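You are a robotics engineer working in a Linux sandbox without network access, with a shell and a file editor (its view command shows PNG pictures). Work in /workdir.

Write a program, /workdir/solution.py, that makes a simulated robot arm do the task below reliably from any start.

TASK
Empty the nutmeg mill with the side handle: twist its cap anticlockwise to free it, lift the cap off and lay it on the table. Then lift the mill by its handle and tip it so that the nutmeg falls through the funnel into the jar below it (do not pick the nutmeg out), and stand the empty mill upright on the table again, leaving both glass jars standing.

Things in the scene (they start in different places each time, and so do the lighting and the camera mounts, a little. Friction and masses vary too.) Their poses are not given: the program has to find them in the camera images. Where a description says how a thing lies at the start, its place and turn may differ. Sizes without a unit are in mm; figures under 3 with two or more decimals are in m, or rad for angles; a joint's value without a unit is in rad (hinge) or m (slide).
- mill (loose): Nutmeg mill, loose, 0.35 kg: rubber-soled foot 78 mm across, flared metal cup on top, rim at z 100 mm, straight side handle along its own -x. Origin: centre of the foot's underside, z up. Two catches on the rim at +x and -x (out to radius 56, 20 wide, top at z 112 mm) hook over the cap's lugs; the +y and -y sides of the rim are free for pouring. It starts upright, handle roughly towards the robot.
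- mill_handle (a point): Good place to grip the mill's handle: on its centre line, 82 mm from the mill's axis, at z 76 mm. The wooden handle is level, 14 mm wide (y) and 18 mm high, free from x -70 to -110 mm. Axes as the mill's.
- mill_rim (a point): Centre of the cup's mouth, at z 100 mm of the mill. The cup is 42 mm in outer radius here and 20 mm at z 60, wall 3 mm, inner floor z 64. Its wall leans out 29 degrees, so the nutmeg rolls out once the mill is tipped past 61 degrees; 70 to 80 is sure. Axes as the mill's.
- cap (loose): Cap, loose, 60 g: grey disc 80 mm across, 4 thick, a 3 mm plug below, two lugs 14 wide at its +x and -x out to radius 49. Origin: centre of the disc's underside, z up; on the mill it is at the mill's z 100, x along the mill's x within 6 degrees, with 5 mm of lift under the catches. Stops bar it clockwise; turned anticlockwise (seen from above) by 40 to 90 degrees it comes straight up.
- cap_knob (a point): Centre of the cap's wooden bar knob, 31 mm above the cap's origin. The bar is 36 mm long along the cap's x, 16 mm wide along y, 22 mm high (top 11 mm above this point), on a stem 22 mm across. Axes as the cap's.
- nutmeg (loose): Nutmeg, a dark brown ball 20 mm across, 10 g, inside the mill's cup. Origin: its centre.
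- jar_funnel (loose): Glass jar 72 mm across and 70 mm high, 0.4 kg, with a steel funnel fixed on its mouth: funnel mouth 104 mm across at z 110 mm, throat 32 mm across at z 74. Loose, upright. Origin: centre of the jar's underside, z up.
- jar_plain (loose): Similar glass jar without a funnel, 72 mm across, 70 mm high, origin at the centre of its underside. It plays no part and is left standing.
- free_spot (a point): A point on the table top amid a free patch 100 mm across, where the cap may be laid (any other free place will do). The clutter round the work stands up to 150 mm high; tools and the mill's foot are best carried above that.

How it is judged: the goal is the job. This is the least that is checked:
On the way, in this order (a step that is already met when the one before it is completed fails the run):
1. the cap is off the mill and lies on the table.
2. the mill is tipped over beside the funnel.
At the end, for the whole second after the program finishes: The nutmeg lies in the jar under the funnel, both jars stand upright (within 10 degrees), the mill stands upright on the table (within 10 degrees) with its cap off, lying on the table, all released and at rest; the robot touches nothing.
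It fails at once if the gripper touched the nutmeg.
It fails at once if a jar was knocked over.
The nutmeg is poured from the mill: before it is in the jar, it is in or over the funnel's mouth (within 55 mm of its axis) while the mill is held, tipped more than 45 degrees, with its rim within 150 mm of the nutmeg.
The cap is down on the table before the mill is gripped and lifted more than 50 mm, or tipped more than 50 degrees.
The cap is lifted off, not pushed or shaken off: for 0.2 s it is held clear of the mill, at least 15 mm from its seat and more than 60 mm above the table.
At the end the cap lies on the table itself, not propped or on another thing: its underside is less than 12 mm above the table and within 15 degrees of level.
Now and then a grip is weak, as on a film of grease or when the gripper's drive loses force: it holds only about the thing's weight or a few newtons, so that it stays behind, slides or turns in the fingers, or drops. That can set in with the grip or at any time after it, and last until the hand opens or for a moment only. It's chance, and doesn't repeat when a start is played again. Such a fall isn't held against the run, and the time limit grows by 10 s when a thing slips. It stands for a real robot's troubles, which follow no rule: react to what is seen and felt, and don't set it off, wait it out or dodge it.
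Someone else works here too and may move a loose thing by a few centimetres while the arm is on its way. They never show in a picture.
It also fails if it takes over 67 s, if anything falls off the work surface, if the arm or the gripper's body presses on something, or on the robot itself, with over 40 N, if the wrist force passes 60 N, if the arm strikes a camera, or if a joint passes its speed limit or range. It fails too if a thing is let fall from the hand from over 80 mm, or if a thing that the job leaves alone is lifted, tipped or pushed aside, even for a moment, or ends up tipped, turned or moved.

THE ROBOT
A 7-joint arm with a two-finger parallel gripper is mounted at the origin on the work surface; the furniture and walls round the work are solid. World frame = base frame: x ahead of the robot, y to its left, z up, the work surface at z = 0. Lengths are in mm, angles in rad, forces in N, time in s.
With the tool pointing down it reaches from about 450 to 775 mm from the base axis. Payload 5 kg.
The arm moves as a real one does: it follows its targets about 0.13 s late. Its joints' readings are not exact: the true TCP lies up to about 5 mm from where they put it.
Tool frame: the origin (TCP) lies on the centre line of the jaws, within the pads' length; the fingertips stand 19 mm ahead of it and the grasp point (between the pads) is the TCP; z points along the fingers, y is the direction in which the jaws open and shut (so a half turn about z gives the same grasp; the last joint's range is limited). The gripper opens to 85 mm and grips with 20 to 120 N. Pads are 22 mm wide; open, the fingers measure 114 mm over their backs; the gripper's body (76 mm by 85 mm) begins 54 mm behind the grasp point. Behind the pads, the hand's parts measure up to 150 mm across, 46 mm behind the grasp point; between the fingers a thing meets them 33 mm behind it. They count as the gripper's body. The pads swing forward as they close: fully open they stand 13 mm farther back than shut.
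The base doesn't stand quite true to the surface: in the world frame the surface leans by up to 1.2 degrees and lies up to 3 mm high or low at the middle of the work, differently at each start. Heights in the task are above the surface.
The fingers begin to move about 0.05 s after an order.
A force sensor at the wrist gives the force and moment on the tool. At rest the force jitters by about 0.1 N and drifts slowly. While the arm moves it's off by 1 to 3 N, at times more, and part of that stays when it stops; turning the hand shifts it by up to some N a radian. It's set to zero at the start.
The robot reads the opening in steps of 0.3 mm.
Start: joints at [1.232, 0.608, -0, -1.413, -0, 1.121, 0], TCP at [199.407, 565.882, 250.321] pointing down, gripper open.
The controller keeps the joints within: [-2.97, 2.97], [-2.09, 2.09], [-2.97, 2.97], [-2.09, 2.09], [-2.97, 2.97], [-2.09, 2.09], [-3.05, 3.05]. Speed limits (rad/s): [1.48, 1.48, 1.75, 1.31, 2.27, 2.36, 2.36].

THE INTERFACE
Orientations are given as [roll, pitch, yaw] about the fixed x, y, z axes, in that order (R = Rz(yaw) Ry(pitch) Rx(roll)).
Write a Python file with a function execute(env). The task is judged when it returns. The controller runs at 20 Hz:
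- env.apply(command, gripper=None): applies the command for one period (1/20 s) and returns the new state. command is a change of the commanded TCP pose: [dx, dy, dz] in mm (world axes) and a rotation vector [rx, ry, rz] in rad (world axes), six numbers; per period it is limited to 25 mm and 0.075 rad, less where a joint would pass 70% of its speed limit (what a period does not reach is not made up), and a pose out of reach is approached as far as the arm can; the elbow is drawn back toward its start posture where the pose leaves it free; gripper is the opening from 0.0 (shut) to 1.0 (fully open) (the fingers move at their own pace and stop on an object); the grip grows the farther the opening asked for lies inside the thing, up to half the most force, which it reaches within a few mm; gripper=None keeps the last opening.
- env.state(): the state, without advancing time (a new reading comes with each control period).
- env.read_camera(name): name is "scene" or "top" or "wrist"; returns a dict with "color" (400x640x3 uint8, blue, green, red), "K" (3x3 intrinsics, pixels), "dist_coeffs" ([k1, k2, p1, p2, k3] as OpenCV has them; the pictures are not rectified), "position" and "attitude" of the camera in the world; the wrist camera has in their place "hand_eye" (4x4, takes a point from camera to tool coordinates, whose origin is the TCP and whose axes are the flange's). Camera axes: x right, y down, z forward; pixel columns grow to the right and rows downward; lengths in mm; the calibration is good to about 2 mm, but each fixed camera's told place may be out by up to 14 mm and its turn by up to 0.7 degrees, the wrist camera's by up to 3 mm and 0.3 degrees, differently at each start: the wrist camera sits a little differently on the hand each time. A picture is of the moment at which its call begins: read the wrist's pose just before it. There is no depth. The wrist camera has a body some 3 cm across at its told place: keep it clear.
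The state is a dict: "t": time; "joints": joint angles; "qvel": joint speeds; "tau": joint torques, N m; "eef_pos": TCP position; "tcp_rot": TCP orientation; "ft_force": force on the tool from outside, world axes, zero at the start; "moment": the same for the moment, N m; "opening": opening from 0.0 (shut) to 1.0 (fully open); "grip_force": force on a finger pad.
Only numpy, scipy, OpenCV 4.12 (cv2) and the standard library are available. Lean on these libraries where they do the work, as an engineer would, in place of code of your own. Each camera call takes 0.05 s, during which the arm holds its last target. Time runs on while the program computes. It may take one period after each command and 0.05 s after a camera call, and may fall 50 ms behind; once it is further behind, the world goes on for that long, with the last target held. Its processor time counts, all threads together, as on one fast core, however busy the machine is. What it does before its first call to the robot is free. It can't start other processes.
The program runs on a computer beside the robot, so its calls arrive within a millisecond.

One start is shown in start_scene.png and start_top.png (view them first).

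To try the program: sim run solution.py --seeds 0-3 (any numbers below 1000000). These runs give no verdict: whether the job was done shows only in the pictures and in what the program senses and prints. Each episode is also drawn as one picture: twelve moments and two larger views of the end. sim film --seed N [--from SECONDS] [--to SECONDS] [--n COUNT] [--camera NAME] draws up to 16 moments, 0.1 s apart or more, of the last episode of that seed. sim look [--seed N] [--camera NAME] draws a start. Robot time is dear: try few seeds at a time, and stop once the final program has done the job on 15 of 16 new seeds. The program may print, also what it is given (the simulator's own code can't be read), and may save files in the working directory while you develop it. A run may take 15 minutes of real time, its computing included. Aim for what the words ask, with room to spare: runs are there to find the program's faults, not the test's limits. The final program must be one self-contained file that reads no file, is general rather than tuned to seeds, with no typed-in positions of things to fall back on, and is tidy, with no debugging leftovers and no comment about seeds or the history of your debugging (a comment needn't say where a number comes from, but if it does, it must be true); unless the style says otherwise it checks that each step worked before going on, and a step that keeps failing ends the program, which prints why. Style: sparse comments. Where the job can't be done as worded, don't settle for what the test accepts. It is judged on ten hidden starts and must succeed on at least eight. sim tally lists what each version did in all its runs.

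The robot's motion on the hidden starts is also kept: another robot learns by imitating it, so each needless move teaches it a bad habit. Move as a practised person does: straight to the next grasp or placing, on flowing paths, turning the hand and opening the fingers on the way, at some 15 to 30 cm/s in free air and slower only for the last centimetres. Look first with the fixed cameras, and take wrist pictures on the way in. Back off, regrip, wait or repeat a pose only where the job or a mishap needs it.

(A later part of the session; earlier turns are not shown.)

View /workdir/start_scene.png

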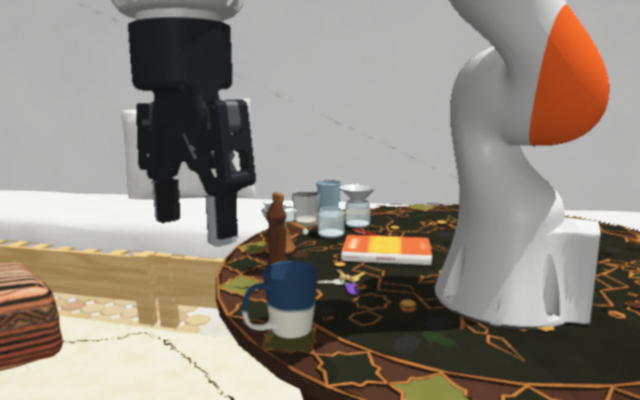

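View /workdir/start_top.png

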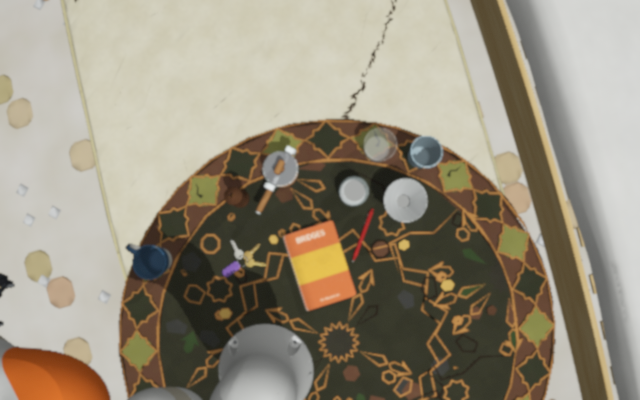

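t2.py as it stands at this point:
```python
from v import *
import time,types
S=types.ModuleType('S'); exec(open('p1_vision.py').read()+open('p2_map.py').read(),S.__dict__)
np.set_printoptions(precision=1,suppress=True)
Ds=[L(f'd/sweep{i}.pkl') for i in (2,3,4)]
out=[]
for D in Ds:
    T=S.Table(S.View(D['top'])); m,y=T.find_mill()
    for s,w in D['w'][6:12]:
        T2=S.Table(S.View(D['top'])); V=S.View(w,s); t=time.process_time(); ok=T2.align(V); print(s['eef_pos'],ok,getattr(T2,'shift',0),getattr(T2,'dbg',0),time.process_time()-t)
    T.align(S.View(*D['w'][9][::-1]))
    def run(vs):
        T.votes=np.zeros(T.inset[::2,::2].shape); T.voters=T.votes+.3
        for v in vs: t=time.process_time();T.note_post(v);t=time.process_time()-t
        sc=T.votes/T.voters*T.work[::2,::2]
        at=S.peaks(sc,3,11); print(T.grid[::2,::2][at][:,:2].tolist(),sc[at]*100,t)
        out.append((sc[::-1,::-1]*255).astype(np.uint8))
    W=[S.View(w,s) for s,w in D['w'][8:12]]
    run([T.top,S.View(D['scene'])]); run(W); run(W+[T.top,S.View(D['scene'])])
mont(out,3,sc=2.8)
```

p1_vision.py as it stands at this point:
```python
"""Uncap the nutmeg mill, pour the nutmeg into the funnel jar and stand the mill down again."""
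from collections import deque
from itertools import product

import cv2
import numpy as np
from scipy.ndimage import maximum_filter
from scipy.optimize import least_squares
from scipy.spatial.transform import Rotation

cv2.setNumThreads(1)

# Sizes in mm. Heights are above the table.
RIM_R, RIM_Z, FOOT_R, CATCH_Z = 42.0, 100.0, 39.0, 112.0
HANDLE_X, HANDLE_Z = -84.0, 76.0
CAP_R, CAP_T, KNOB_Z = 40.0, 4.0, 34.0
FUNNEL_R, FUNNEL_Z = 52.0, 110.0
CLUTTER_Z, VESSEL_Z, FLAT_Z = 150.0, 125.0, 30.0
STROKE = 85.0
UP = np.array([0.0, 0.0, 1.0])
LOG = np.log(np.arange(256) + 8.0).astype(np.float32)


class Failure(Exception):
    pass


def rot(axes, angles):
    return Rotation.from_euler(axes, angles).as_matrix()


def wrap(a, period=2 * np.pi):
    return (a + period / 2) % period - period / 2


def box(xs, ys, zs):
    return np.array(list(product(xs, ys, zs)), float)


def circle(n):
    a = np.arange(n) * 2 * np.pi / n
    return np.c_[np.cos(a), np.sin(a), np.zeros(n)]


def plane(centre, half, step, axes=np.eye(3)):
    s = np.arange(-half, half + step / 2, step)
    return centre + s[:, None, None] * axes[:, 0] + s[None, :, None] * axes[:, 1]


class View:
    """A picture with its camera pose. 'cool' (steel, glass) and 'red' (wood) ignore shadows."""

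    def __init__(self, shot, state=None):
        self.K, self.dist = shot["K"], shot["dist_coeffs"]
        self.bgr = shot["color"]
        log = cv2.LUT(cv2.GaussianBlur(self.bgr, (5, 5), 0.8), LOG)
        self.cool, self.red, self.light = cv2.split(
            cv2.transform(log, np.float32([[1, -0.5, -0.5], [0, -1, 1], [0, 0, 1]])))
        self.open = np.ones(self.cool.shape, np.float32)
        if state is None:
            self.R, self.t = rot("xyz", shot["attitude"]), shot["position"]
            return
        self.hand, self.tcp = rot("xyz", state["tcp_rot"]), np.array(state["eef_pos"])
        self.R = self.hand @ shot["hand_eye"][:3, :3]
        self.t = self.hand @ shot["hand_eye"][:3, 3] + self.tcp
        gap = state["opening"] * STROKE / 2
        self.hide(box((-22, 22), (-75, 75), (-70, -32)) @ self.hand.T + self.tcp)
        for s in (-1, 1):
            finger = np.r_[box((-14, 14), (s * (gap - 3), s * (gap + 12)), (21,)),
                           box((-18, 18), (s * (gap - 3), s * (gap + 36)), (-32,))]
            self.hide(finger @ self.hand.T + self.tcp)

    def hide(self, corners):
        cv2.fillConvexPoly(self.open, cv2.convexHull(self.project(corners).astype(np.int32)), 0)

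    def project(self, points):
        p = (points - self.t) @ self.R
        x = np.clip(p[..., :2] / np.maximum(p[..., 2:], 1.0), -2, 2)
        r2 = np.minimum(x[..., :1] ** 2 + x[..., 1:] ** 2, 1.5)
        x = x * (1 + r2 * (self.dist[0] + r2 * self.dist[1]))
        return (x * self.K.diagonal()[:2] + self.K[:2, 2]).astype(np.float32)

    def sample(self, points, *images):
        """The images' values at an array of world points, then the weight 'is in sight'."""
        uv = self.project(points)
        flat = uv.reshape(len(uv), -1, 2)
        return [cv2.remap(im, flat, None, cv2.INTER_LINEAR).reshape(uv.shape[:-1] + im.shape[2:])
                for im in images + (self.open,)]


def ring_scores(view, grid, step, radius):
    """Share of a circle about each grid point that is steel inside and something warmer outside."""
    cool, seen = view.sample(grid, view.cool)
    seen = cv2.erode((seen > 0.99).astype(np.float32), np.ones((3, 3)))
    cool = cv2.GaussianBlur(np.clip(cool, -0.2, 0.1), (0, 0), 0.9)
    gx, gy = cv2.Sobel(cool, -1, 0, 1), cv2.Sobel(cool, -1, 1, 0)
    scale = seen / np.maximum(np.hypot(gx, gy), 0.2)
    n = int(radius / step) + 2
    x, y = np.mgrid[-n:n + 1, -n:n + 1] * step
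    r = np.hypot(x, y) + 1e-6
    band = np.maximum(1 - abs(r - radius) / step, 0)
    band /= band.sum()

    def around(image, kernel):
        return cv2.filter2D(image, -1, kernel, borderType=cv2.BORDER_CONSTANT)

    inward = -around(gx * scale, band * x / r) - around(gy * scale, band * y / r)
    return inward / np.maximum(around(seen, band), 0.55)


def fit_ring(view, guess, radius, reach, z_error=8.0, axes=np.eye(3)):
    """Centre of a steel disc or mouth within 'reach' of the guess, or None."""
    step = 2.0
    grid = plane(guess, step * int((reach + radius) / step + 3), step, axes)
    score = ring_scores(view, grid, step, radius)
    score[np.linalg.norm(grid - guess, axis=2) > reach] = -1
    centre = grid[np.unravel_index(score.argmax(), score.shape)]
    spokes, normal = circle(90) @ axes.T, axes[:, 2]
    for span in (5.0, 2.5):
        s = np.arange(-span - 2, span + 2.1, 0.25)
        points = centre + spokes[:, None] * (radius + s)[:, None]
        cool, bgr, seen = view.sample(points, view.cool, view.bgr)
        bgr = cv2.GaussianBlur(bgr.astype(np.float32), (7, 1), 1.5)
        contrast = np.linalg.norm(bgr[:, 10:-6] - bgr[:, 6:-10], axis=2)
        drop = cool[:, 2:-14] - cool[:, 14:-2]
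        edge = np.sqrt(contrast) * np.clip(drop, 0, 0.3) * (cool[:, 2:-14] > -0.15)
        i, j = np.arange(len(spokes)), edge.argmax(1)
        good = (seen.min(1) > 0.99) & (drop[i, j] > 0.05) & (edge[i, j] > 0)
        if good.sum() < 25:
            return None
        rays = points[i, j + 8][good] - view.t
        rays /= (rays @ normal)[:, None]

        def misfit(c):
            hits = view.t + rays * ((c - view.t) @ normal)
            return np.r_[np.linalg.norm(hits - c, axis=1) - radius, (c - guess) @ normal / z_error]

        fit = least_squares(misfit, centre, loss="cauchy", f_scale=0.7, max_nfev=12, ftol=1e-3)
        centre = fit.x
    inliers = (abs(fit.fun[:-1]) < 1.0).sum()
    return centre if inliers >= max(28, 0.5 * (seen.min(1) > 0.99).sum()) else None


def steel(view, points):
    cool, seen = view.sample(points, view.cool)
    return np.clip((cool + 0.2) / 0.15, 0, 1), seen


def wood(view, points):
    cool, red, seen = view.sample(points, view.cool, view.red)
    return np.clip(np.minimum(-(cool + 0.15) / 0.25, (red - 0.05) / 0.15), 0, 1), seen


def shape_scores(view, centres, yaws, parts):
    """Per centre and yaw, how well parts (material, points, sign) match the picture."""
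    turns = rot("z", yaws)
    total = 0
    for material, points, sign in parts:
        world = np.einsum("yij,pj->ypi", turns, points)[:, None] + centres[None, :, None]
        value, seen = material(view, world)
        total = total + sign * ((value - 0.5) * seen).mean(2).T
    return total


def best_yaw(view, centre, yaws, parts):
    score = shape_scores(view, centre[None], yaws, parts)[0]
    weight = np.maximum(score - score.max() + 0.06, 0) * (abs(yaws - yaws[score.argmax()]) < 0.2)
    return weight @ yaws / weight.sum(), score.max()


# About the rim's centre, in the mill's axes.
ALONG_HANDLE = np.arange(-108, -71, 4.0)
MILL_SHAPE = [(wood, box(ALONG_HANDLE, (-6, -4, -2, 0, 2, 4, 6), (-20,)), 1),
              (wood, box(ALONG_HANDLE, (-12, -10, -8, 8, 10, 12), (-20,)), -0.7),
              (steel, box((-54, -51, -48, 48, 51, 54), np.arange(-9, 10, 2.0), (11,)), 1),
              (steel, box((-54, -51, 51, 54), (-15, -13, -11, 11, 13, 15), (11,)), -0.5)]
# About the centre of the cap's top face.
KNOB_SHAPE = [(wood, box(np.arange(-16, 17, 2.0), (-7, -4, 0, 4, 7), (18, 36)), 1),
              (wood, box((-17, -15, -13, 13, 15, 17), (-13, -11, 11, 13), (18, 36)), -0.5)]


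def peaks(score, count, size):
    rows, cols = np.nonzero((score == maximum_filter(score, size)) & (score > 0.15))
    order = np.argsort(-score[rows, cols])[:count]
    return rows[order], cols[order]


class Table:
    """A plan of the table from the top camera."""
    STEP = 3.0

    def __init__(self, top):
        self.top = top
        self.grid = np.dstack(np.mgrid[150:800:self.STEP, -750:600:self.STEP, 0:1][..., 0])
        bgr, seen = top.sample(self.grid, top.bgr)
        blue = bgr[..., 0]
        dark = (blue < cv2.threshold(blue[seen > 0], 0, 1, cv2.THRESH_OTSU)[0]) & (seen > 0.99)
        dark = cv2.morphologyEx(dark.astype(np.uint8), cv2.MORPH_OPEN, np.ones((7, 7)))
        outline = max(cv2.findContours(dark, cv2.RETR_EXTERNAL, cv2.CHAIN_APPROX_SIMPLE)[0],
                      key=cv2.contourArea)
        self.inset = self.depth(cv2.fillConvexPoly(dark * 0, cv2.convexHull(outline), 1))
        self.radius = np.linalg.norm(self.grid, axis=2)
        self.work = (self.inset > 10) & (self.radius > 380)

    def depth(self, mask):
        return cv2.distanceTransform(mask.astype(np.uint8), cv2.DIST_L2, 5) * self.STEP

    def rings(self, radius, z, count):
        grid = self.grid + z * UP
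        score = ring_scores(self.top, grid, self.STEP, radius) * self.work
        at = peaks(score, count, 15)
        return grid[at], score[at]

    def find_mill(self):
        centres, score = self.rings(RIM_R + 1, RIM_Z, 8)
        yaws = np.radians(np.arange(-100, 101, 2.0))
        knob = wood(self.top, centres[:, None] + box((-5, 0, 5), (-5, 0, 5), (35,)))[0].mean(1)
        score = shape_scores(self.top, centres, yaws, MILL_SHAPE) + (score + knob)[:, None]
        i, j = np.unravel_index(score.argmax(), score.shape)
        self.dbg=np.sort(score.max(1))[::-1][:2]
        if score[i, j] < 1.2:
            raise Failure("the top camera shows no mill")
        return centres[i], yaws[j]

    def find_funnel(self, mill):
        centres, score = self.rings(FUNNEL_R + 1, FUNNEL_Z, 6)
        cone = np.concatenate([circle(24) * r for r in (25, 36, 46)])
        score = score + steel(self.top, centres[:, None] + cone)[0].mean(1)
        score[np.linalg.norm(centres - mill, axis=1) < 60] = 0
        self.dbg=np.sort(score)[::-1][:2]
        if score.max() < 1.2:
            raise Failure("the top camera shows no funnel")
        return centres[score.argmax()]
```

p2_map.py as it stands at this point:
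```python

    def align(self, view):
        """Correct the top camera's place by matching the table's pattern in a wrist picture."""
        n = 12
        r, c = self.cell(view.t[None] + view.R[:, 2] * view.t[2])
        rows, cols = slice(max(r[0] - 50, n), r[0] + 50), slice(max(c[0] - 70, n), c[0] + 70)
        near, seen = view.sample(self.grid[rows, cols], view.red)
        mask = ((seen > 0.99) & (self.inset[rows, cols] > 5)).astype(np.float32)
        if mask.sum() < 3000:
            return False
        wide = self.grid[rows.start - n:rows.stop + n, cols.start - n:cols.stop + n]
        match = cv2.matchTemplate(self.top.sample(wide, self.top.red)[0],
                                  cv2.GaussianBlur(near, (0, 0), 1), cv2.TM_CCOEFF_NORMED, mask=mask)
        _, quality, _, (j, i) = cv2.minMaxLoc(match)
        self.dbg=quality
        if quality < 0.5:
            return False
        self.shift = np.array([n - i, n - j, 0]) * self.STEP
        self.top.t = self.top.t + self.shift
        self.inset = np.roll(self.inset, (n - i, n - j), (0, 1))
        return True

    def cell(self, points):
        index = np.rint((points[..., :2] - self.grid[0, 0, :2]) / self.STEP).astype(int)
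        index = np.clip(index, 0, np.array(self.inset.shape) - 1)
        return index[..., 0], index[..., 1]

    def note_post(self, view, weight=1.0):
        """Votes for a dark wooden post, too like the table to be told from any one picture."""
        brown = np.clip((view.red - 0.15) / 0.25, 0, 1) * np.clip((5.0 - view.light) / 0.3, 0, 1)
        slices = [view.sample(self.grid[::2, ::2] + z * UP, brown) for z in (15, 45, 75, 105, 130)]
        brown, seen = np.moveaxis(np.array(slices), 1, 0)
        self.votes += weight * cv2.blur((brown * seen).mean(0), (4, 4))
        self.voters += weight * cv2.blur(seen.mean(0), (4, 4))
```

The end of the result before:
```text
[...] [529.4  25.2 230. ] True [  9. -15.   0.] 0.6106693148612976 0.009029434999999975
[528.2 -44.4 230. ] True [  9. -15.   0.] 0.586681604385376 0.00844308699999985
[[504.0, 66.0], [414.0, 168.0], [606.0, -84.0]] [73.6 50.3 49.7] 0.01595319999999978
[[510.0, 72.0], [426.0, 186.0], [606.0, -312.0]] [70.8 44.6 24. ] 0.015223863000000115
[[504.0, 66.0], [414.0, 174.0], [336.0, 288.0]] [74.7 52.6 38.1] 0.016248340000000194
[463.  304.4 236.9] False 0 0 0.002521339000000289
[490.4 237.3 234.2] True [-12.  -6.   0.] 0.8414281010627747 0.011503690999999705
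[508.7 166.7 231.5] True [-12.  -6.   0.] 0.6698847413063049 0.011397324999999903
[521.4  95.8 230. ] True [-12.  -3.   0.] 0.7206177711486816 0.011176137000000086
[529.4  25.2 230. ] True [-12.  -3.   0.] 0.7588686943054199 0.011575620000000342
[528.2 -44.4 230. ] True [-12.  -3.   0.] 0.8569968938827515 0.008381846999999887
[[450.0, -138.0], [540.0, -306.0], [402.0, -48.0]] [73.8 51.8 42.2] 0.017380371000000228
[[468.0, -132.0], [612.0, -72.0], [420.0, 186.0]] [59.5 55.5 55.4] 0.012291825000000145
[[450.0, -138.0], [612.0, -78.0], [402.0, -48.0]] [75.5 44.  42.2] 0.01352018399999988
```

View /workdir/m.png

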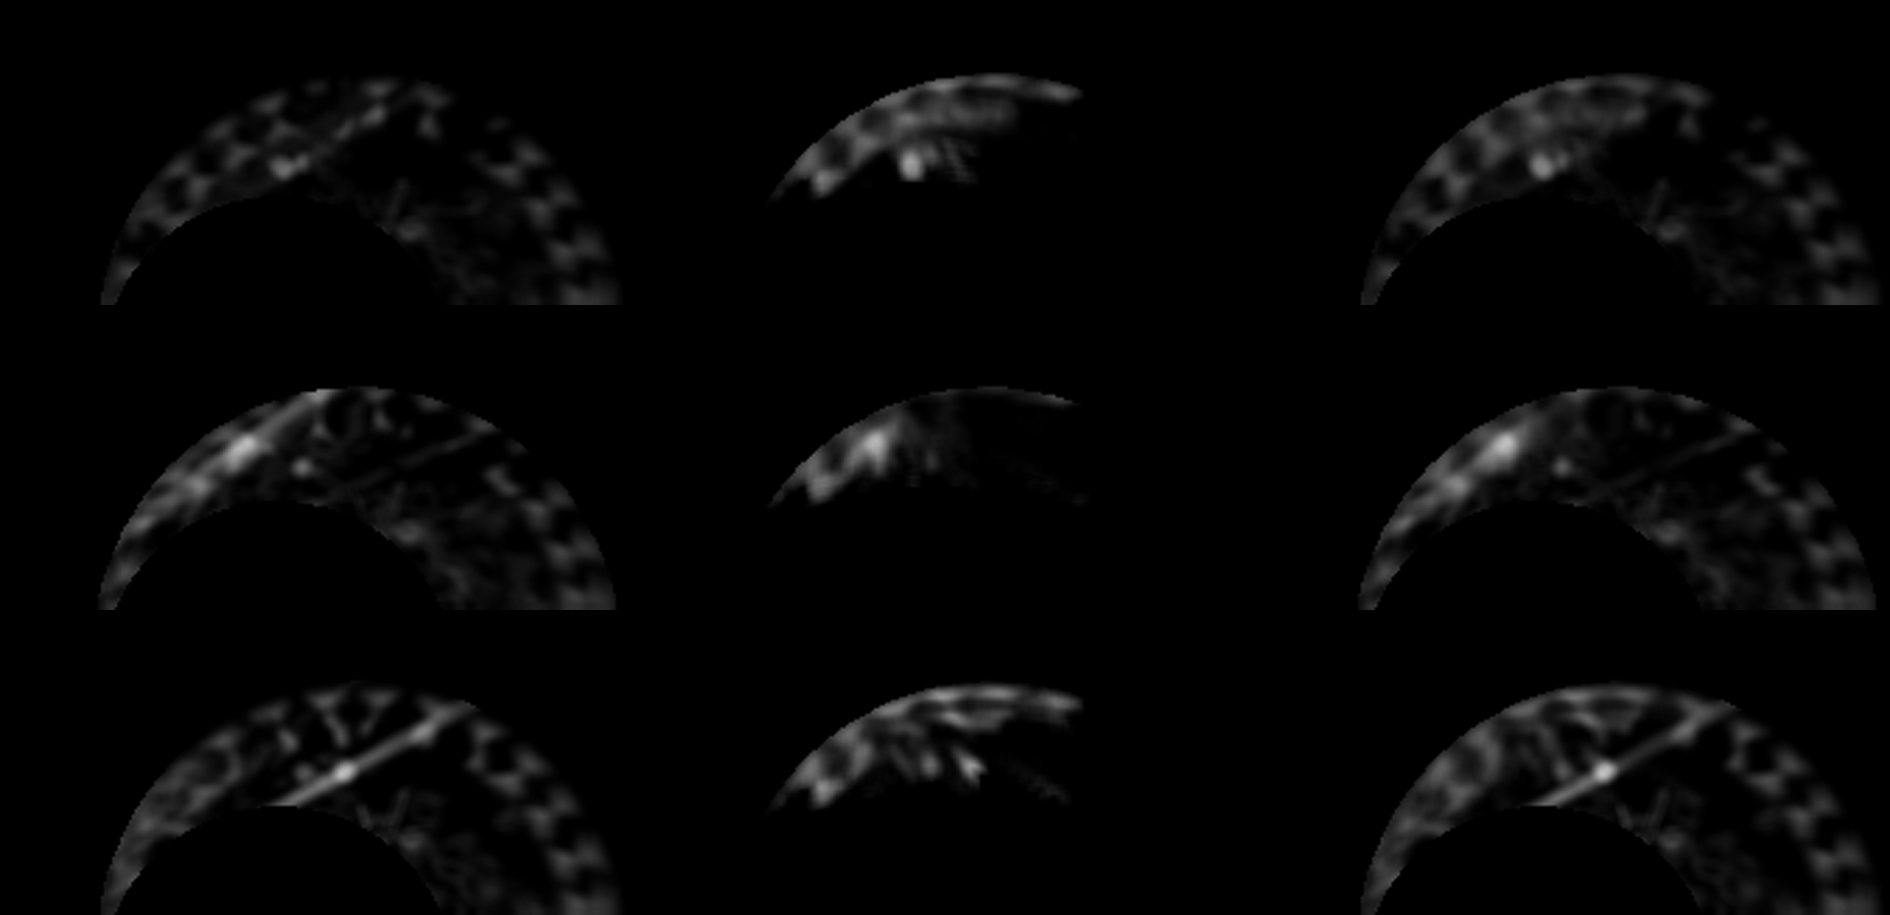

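```bash
cd /workdir; python3 - <<'E'
s=open('p1_vision.py').read()
s=s.replace("        self.work = (self.inset > 10) & (self.radius > 380)\n","""        self.work = (self.inset > 10) & (self.radius > 380)
        self.votes = np.zeros(self.grid[::2, ::2].shape[:2])
        self.voters = self.votes + 0.3
        self.layers = []
""")
s=s.replace("        self.dbg=np.sort(score.max(1))[::-1][:2]\n","").replace("        self.dbg=np.sort(score)[::-1][:2]\n","")
m=open('p2_map.py').read().replace("        self.dbg=quality\n","")
s+=m+'''
    def map_clutter(self, mill, funnel):
        """Distance maps, each with its height, of all but the mill and the funnel jar."""
        grid = self.grid + 60 * UP
        cool, red, light, _ = self.top.sample(grid, self.top.cool, self.top.red, self.top.light)
        steel_tone = np.median(self.top.sample(funnel[None] + circle(24) * 36, self.top.cool)[0])
        others = self.inset > 0
        for centre, radius in ((mill, 66), (funnel, 66)):
            others &= np.linalg.norm(grid[..., :2] - centre[:2], axis=2) > radius
        vessel = (cool > steel_tone - 0.12) & (light > 4.2) & others
        vessel = cv2.morphologyEx(vessel.astype(np.uint8), cv2.MORPH_OPEN, np.ones((5, 5)))
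        flat = ((light > 5.2) & (cool < -0.3)).astype(np.uint8)
        flat = cv2.morphologyEx(flat, cv2.MORPH_OPEN, np.ones((11, 11))) | (red > 0.65)
        self.layers = [(self.depth(vessel == 0) - 8, VESSEL_Z), (self.depth(flat == 0) - 8, FLAT_Z)]
        self.post = self.find_post(mill)

    def find_post(self, mill):
        grid = self.grid[::2, ::2]
        score = self.votes / self.voters * (self.inset[::2, ::2] > 20) * self.work[::2, ::2]
        score[np.linalg.norm(grid[..., :2] - mill[:2], axis=2) < 55] = 0
        return grid[np.unravel_index(score.argmax(), score.shape)]

    def clearance(self, points, cylinders=()):
        """Least distance from points (last axis but one) to the clutter and the given cylinders."""
        at = self.cell(points)
        gaps = [np.maximum(field[at], points[..., 2] - top) for field, top in self.layers]
        for centre, radius, top in ((self.post, 23, 130), (self.post, 13, CLUTTER_Z), *cylinders):
            side = np.hypot(points[..., 0] - centre[0], points[..., 1] - centre[1]) - radius
            gaps.append(np.maximum(side, points[..., 2] - top))
        return np.min(gaps, axis=(0, -1))
'''
open('part1.py','w').write(s)
E
cat > part2.py <<'E'


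def hand_points(gap):
    """Outline of the hand, its camera and the wrist, in tool axes."""
    g, knuckle = gap / 2, 62 + gap / 14
    levels = [(12, g + 12, 19), (14, g + 20, -12), (15, g + 33, -38),
              (13, (g + 33 + knuckle) / 2, -58), (13, knuckle, -78)]
    return np.concatenate(
        [box((-x, 0, x), (-y, -y / 2, y / 2, y), (z,)) for x, y, z in levels]
        + [circle(12) * r + z * UP for r, z in
           ((43, -54), (43, -100), (50, -150), (62, -200), (80, -250), (80, -310))]
        + [box((53, 73, 93), (-33, -13, 7), (-104, -140))])


CAP_POINTS = np.r_[circle(12) * 46, circle(6) * 20] - 3 * UP
MILL_POINTS = np.r_[circle(16) * FOOT_R, circle(6) * 20, circle(8) * 26 + 50 * UP,
                    circle(12) * RIM_R + RIM_Z * UP, box((-56, 56), (-10, 10), (95, CATCH_Z)),
                    box((-80, -115), (0,), (67,))]


def pose(point, yaw, roll=0.0, pitch=0.0):
    """Hand pose: TCP, heading, roll about the heading, pitch about the line of the jaws."""
    return np.r_[point, yaw, roll, pitch]


def attitude(q):
    return Rotation.from_euler("ZXY", q[..., 3:]) * Rotation.from_euler("x", np.pi)


def at_height(q, z):
    return np.r_[q[:2], z, q[3:]]


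def placed(points, q):
    """Tool points in the world, for one pose or for each of several."""
    return points @ np.swapaxes(attitude(q).as_matrix(), -1, -2) + q[..., None, :3]


def wrist_centre(q):
    return placed(-280.0 * UP[None], q)[..., 0, :]


def in_reach(q):
    span = np.linalg.norm(wrist_centre(q) - 360 * UP, axis=-1)
    return (span > 420) & (span < 790)


class Arm:
    """Follows legs at set speeds; a moving average rounds the corners and ramps the speed."""
    TICK = 0.025
    WINDOW = np.hanning(20)[1:-1] / np.hanning(20).sum()

    def __init__(self, env):
        self.env, self.state = env, env.state()
        self.gap, self.debt, self.shot_at = STROKE, 0, -1.0
        self.sent = self.measured()
        self.halt(self.sent)

    def measured(self):
        turn = Rotation.from_euler("xyz", self.state["tcp_rot"]) * Rotation.from_euler("x", np.pi)
        return np.r_[self.state["eef_pos"], turn.as_euler("ZXY")]

    @property
    def opening(self):
        return self.state["opening"] * STROKE

    def halt(self, q):
        self.lead = q.copy()
        self.trail = deque([self.lead] * len(self.WINDOW), len(self.WINDOW))

    def look(self):
        self.state = self.env.state()
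        self.shot_at, self.debt = self.state["t"], 2
        return View(self.env.read_camera("wrist"), self.state)

    def due(self, every=0.25):
        return self.state["t"] - self.shot_at > every - 0.01

    def step(self, legs=()):
        """One control period along the legs (goal, mm/s, rad/s); returns how many it finished."""
        done = 0
        for _ in range(3 if self.debt else 2):
            left = self.TICK
            while left > 0 and done < len(legs):
                goal, speed, spin = legs[done]
                way = goal - self.lead
                need = max(np.linalg.norm(way[:3]) / speed, np.linalg.norm(way[3:]) / spin,
                           np.linalg.norm(wrist_centre(goal) - wrist_centre(self.lead)) / 330, 1e-9)
                self.lead = self.lead + way * min(1, left / need)
                done += need <= left
                left -= need
            self.trail.append(self.lead)
        self.debt = max(self.debt - 1, 0)
        q = self.WINDOW @ np.array(self.trail)
        turn = (attitude(q) * attitude(self.sent).inv()).as_rotvec()
        self.state = self.env.apply(np.r_[q[:3] - self.sent[:3], turn], self.gap / STROKE)
        self.sent = q
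        return done

    def follow(self, route, watch=None, stop=True):
        """Run along a route, which may be a function; ends early with what 'watch' reports."""
        done = rest = 0
        while True:
            legs = route() if callable(route) else route
            done += self.step(legs[min(done, len(legs) - 1):])
            news = watch() if watch else None
            if news:
                return news
            if done >= len(legs):
                rest += 1
                if not stop or (rest > 8 and abs(self.lead - self.sent).max() < 0.3):
                    return None

    def wait(self, periods):
        for _ in range(periods):
            self.step()

    def jaws(self, gap):
        """Open or shut the fingers and wait until they stand."""
        self.gap = gap
        history = []
        while len(history) < 4 or (abs(history[-1] - history[-3]) > 0.4 and len(history) < 40):
            self.step()
            history.append(self.opening)


class Track:
    """Running estimate of a round thing that someone may move."""

    def __init__(self, centre, radius, yaw=0.0):
        self.centre, self.radius, self.yaw = centre, radius, yaw
        self.weight = self.yaw_weight = 0.0
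        self.seen_at = -1.0

    def update(self, view, now):
        """Takes in a picture; returns how far the thing is from where it was believed to be."""
        ray = self.centre - view.t
        rim = self.centre + circle(24) * self.radius
        share = view.sample(rim)[0].mean()
        if share < 0.45 or np.hypot(*ray[:2]) > -1.1 * ray[2]:
            return 0.0
        found = fit_ring(view, self.centre, self.radius, 56)
        if found is None or abs(found[2] - self.centre[2]) > 14:
            return 0.0
        jump = np.hypot(*(found - self.centre)[:2])
        if jump > 7:
            self.weight = self.yaw_weight = 0.0
        weight = share ** 4 * (ray[2] / (ray @ ray)) ** 2
        self.weight = 0.7 * self.weight + weight
        self.centre = self.centre + (found - self.centre) * weight / self.weight
        self.seen_at = now
        if self.radius == RIM_R:
            yaw, score = best_yaw(view, found, self.yaw + np.radians(np.arange(-40, 40, 0.5)), MILL_SHAPE)
            if score > 0.2:
                self.yaw_weight = 0.5 * self.yaw_weight + score ** 2
                self.yaw += (yaw - self.yaw) * score ** 2 / self.yaw_weight
        print(f"DBG {now:.2f} r{self.radius}", found.round(1), self.centre.round(1), round(np.degrees(self.yaw), 1), round(float(share), 2))
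        return jump


FAST, BRISK, SLOW, TOUCH = 270.0, 160.0, 70.0, 25.0
SPIN = 0.95
READY = 42.0


class Job:
    def __init__(self, env):
        self.arm = Arm(env)
        self.table = Table(View(env.read_camera("top")))
        self.table.note_post(View(env.read_camera("scene")))
        centre, yaw = self.table.find_mill()
        self.mill = Track(centre, RIM_R, yaw)
        self.funnel = Track(self.table.find_funnel(centre), FUNNEL_R)
        self.planned = centre, self.funnel.centre
        self.aligned = False

    @property
    def now(self):
        return self.arm.state["t"]

    @property
    def floor(self):
        return self.mill.centre[2] - RIM_Z

    def clearance(self, points, mill=False, funnel=True):
        things = [(self.mill.centre, 56, CATCH_Z)] * mill + [(self.funnel.centre, FUNNEL_R, FUNNEL_Z)] * funnel
        return self.table.clearance(points - self.floor * UP, things)

    def crossing_height(self, points, start, end, lowest):
        """Lowest TCP height at which the given tool points pass from above start to above end."""
        way = np.linspace(start, end, 14)
        for z in np.arange(lowest, CLUTTER_Z + 60, 15):
            way[:, 2] = z + self.floor
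            if self.clearance(placed(points, way)).min() > 18:
                break
        return z + self.floor

    def survey(self, view):
        if not self.aligned and self.table.align(view):
            self.aligned = True
            self.planned = [p + self.table.shift for p in self.planned]
            for track, centre in zip((self.mill, self.funnel), self.planned):
                if not track.weight:
                    track.centre = centre
        elif self.aligned and view.tcp[2] > 170:
            self.table.note_post(view)

    def reach_for(self, grasp, hover, on_view=None, before=()):
        """Come down on a grasp of the mill, steering by the wrist camera all the way."""
        arm = self.arm

        def route():
            q = grasp()
            return [*before, (at_height(q, hover), FAST, SPIN),
                    (at_height(q, q[2] + 22), BRISK, SPIN), (q, SLOW, SPIN)]

        def watch():
            if not arm.due():
                return None
            view = arm.look()
            moved = self.mill.update(view, self.now) > 7
            if on_view:
                on_view(view)
            return moved and arm.lead[2] < hover - 1 and np.hypot(*(arm.lead - grasp())[:2]) < 80

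        for _ in range(4):
            if not arm.follow(route, watch):
                if self.now - self.mill.seen_at > 2.0:
                    raise Failure("the wrist camera has lost the mill")
                return
            before = [(at_height(arm.sent, hover), BRISK, SPIN)]
            arm.halt(arm.sent)
        raise Failure("the mill does not stay in one place")

    def knob_grasp(self):
        return pose(self.mill.centre + KNOB_Z * UP, self.mill.yaw)

    def cap_spot(self, yaw):
        table, start = self.table, self.mill.centre
        fit = (table.inset > 58) & (table.radius > 432)
        spots = table.grid[::3, ::3][fit[::3, ::3]] + self.floor * UP
        handle = start + rot("z", self.mill.yaw) @ [HANDLE_X, 0, 0]
        room = np.minimum(self.clearance(spots[:, None], mill=True) - 46,
                          np.linalg.norm((spots - handle)[:, :2], axis=1) - 80)
        cost = 0.05 * np.linalg.norm(spots - start, axis=1) - 0.3 * np.minimum(table.inset[table.cell(spots)], 80)
        keep = np.argsort(cost - np.minimum(room, 35))[:40]
        best = None
        for heading in self.mill.yaw + np.radians([0, 30, 60, 90]):
            qs = np.array([pose(p + (KNOB_Z + 3) * UP, heading) for p in spots[keep]])
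            free = self.clearance(placed(hand_points(READY)[12:], qs), mill=True)
            score = np.minimum(np.minimum(free, room[keep]), 25) - cost[keep] - 3 * abs(heading - yaw)
            i = score.argmax()
            if best is None or score[i] > best[0]:
                best = score[i], qs[i], min(free[i], room[keep][i])
        if best[2] < 3:
            raise Failure("no free place for the cap")
        print("DBG spot", best)
        return best[1]

    def uncap(self):
        arm = self.arm
        arm.gap = READY
        self.reach_for(self.knob_grasp, 205.0, self.survey)
        arm.gap = 0.0
        arm.step()
        self.table.note_post(self.table.top)
        self.table.map_clutter(*self.planned)
        arm.step()
        spot = self.cap_spot(self.mill.yaw + np.radians(45))
        print("DBG post", self.table.post)
        arm.jaws(0.0)
        print("DBG grip", self.now, arm.opening)
        q = arm.lead + pose([0, 0, 0], np.radians(62))
        arm.follow([(q, SLOW, SPIN)])
        self.mill.update(arm.look(), self.now)
        load = np.r_[hand_points(16), CAP_POINTS * [1, 1, -1] + KNOB_Z * UP]
        z = self.crossing_height(load, q, spot, CATCH_Z + KNOB_Z + 22)
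        arm.follow([(at_height(q, q[2] + 12), SLOW, SPIN), (at_height(q, z), BRISK, SPIN),
                    (at_height(spot, z), FAST, SPIN), (at_height(spot, spot[2] + 30), 220, SPIN),
                    (at_height(spot, spot[2] + 8), SLOW, SPIN)], lambda: arm.due(0.5) and not arm.look(), stop=False)
        self.touch_down(at_height(spot, spot[2] - 12))
        arm.jaws(READY)

    def touch_down(self, goal):
        arm = self.arm
        forces = []

        def pressed():
            forces.append(arm.state["ft_force"][2])
            return len(forces) > 3 and forces[-1] - np.median(forces[-8:]) > 3.0

        touched = arm.follow([(goal, TOUCH, SPIN)], pressed)
        print("DBG touch", self.now, touched, arm.measured().round(1), arm.sent.round(1), np.round(forces, 1))
        arm.halt(at_height(arm.sent, arm.measured()[2]))
        return touched

    def handle_grasp(self):
        x, pitch = self.hold
        point = self.mill.centre + rot("z", self.mill.yaw) @ [x, 0, HANDLE_Z - RIM_Z]
        return pose(point, self.mill.yaw, 0, pitch)

    def choose_hold(self):
        """Place and slant of the grip on the handle that keep the hand off the neighbours."""
        options = []
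        for rank, (x, pitch) in enumerate([(0, 0), (0, -8), (-5, 6), (-8, 0), (0, -16), (-8, -12), (-9, 11)]):
            self.hold = HANDLE_X + x, np.radians(pitch)
            q = self.handle_grasp()
            way = np.linspace(q, at_height(q, q[2] + 60), 5)
            free = self.clearance(placed(hand_points(34), way)).min()
            options.append((min(free, 10) - 0.3 * rank - 100 * (not in_reach(q)), self.hold, free))
        print("DBG hold", [round(o[0], 1) for o in options], options[0][2])
        self.hold = max(options)[1]

    def pour_poses(self, yaw, side, level, tilts):
        """Hand poses that keep the lip by the funnel and the foot at 'level' while the mill tips."""
        x, pitch = self.hold
        tilts = np.radians(tilts)
        lip_z = np.maximum(level + RIM_Z * np.cos(tilts), FUNNEL_Z + 22)
        throw = 190 * np.sqrt(2 * max(level + RIM_Z * np.cos(np.radians(72)) - 80, 50) / 9810)
        lip = self.funnel.centre + rot("z", yaw) @ [0, side * throw, 0] + (lip_z - FUNNEL_Z)[:, None] * UP
        angles = np.c_[np.full(len(tilts), yaw), side * tilts, np.full(len(tilts), pitch)]
        return np.c_[lip + rot("ZX", angles[:, :2]) @ [x, side * RIM_R, HANDLE_Z - RIM_Z], angles]

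    def plan_pour(self, home):
        x, pitch = self.hold
        mill = (MILL_POINTS - [x, 0, HANDLE_Z]) @ attitude(pose([0, 0, 0], 0, 0, pitch)).as_matrix()
        load = np.r_[hand_points(14), mill]
        bearing = np.arctan2(*self.funnel.centre[1::-1])
        options = []
        for side, turn in product((1, -1), np.radians([-20, 0, 20])):
            for level in (90, 115, 140, 165):
                qs = self.pour_poses(bearing + turn, side, level, [55, 68, 82])
                free = self.clearance(placed(load, qs), funnel=False).min()
                if free > 14 or level == 165:
                    break
            cost = level + 0.15 * np.linalg.norm(qs[0, :3] - home[:3]) + 25 * abs(qs[0, 3] - home[3])
            options.append((cost + 1000 * (not in_reach(qs).all()), bearing + turn, side, level))
            self.arm.step()
        print("DBG pour", np.round(options, 2).tolist())
        return min(options)[1:]

    def empty(self):
        arm = self.arm
        self.choose_hold()
        z = self.crossing_height(hand_points(READY), arm.lead, self.handle_grasp(), CATCH_Z + 40)
        before = [(at_height(arm.lead, z), FAST, SPIN)]

        def narrow(view):
            arm.gap = 34.0

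        self.reach_for(self.handle_grasp, z, narrow, before)
        home = arm.lead
        arm.gap = 0.0
        yaw, side, level = self.plan_pour(home)
        arm.jaws(0.0)
        print("DBG grip", self.now, arm.opening)
        high = at_height(home, home[2] + 170)

        def near():
            return self.pour_poses(yaw, side, 165, [42])[0]

        def route():
            tip = self.pour_poses(yaw, side, level, [56, 64, 72, 80])
            return [(at_height(home, home[2] + 15), SLOW, SPIN), (high, 220, SPIN), (near(), FAST, 0.8),
                    (tip[0], BRISK, 0.6)] + [(q, BRISK, 0.4) for q in tip[1:]]

        def watch():
            if arm.due(0.4):
                self.funnel.update(arm.look(), self.now)

        arm.follow(route, watch)
        arm.look()
        arm.follow([(self.pour_poses(yaw, side, level, [60])[0], BRISK, 0.8), (near(), BRISK, 0.8),
                    (high, FAST, 0.8), (at_height(home, home[2] + 30), 220, SPIN),
                    (at_height(home, home[2] + 6), SLOW, SPIN)], watch, stop=False)
        self.touch_down(at_height(home, home[2] - 4))
        arm.jaws(34.0)
        arm.follow([(at_height(home, home[2] + 75), BRISK, SPIN)])
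        self.mill.update(arm.look(), self.now)


def execute(env):
    try:
        job = Job(env)
        job.uncap()
        job.empty()
        print("Done.")
    except Failure as reason:
        print("Stopped:", reason)
E
cat > harness.py <<'E'

_execute = execute
def execute(env):
    import pickle, os, time, traceback
    log = {'steps': [], 'shots': []}
    class W:
        def state(s): return env.state()
        def apply(s, c, gripper=None):
            st = env.apply(c, gripper); log['steps'].append((np.array(c), gripper, st)); return st
        def read_camera(s, n):
            st = env.state(); r = env.read_camera(n); log['shots'].append((n, st, r)); return r
    w = W()
    try: _execute(w)
    except Exception: print(traceback.format_exc())
    w.read_camera('scene'); w.read_camera('top')
    os.makedirs('/workdir/r', exist_ok=True)
    n = len(os.listdir('/workdir/r'))
    while True:
        try: f = open(f'/workdir/r/{n}.pkl', 'xb'); break
        except FileExistsError: n += 1
    pickle.dump(log, f); f.close(); print('LOG', n)
E
cat part1.py part2.py harness.py > dev.py; sim run dev.py --seeds 1
```

```text
seed 1: stopped at 7.11 s: the force at the wrist passed 60 N (7.11 s)
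  peaks (forces smoothed over 0.04 s; joint_speed as a share of its limit): {'wrist_N': 72.6, 'joint_speed': 0.48}
  printed:
    DBG 2.40 r42.0 [531.6 -18.1  99.2] [531.6 -18.1  99.2] 1.0 1.0
    DBG 2.65 r42.0 [531.7 -18.   98.9] [531.7 -18.   99. ] 0.7 1.0
    DBG 2.90 r42.0 [531.9 -17.7  98.7] [531.8 -17.9  98.8] -0.8 0.92
    DBG 3.15 r42.0 [531.8 -17.7  98.3] [531.8 -17.9  98.8] -1.3 0.55
    DBG 3.40 r42.0 [531.7 -17.7  97.7] [531.8 -17.9  98.7] -1.7 0.46
    DBG 3.65 r42.0 [531.9 -17.7  98.4] [531.8 -17.8  98.7] -2.0 0.46
    DBG spot (np.float64(39.666421271253185), array([ 438.        , -120.        ,   35.6814688 ,    0.48824165,
              0.        ,    0.        ]), np.float64(25.584123530350723))
    DBG post [504.  66.   0.]
    DBG grip 4.15 18.91896955503513
    DBG 5.70 r42.0 [531.9 -17.7  98.3] [531.8 -17.8  98.6] -2.0 0.51
seed 1 drawn, picture: /workdir/pics/film_6_1.png
1 run
```

View /workdir/pics/film_6_1.png

```bash
cd /workdir; ls r; sim film --seed 1 --from 3.6 --to 7.1 --n 12 --camera wrist
```

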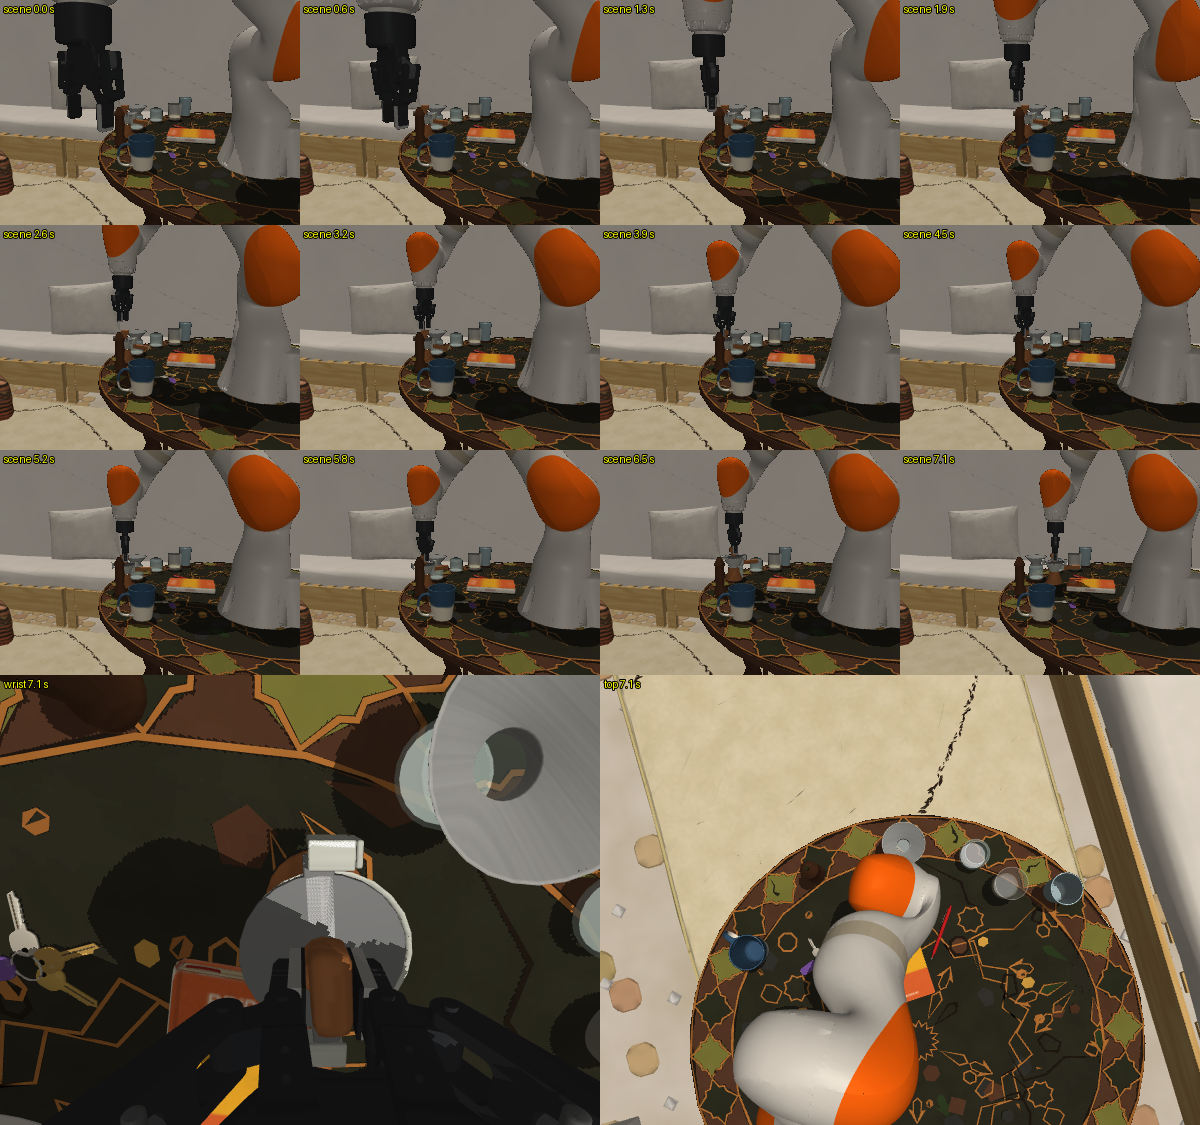

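```text
picture: /workdir/pics/part_0_1.png
ls: cannot access 'r': No such file or directory
```

View /workdir/pics/part_0_1.png

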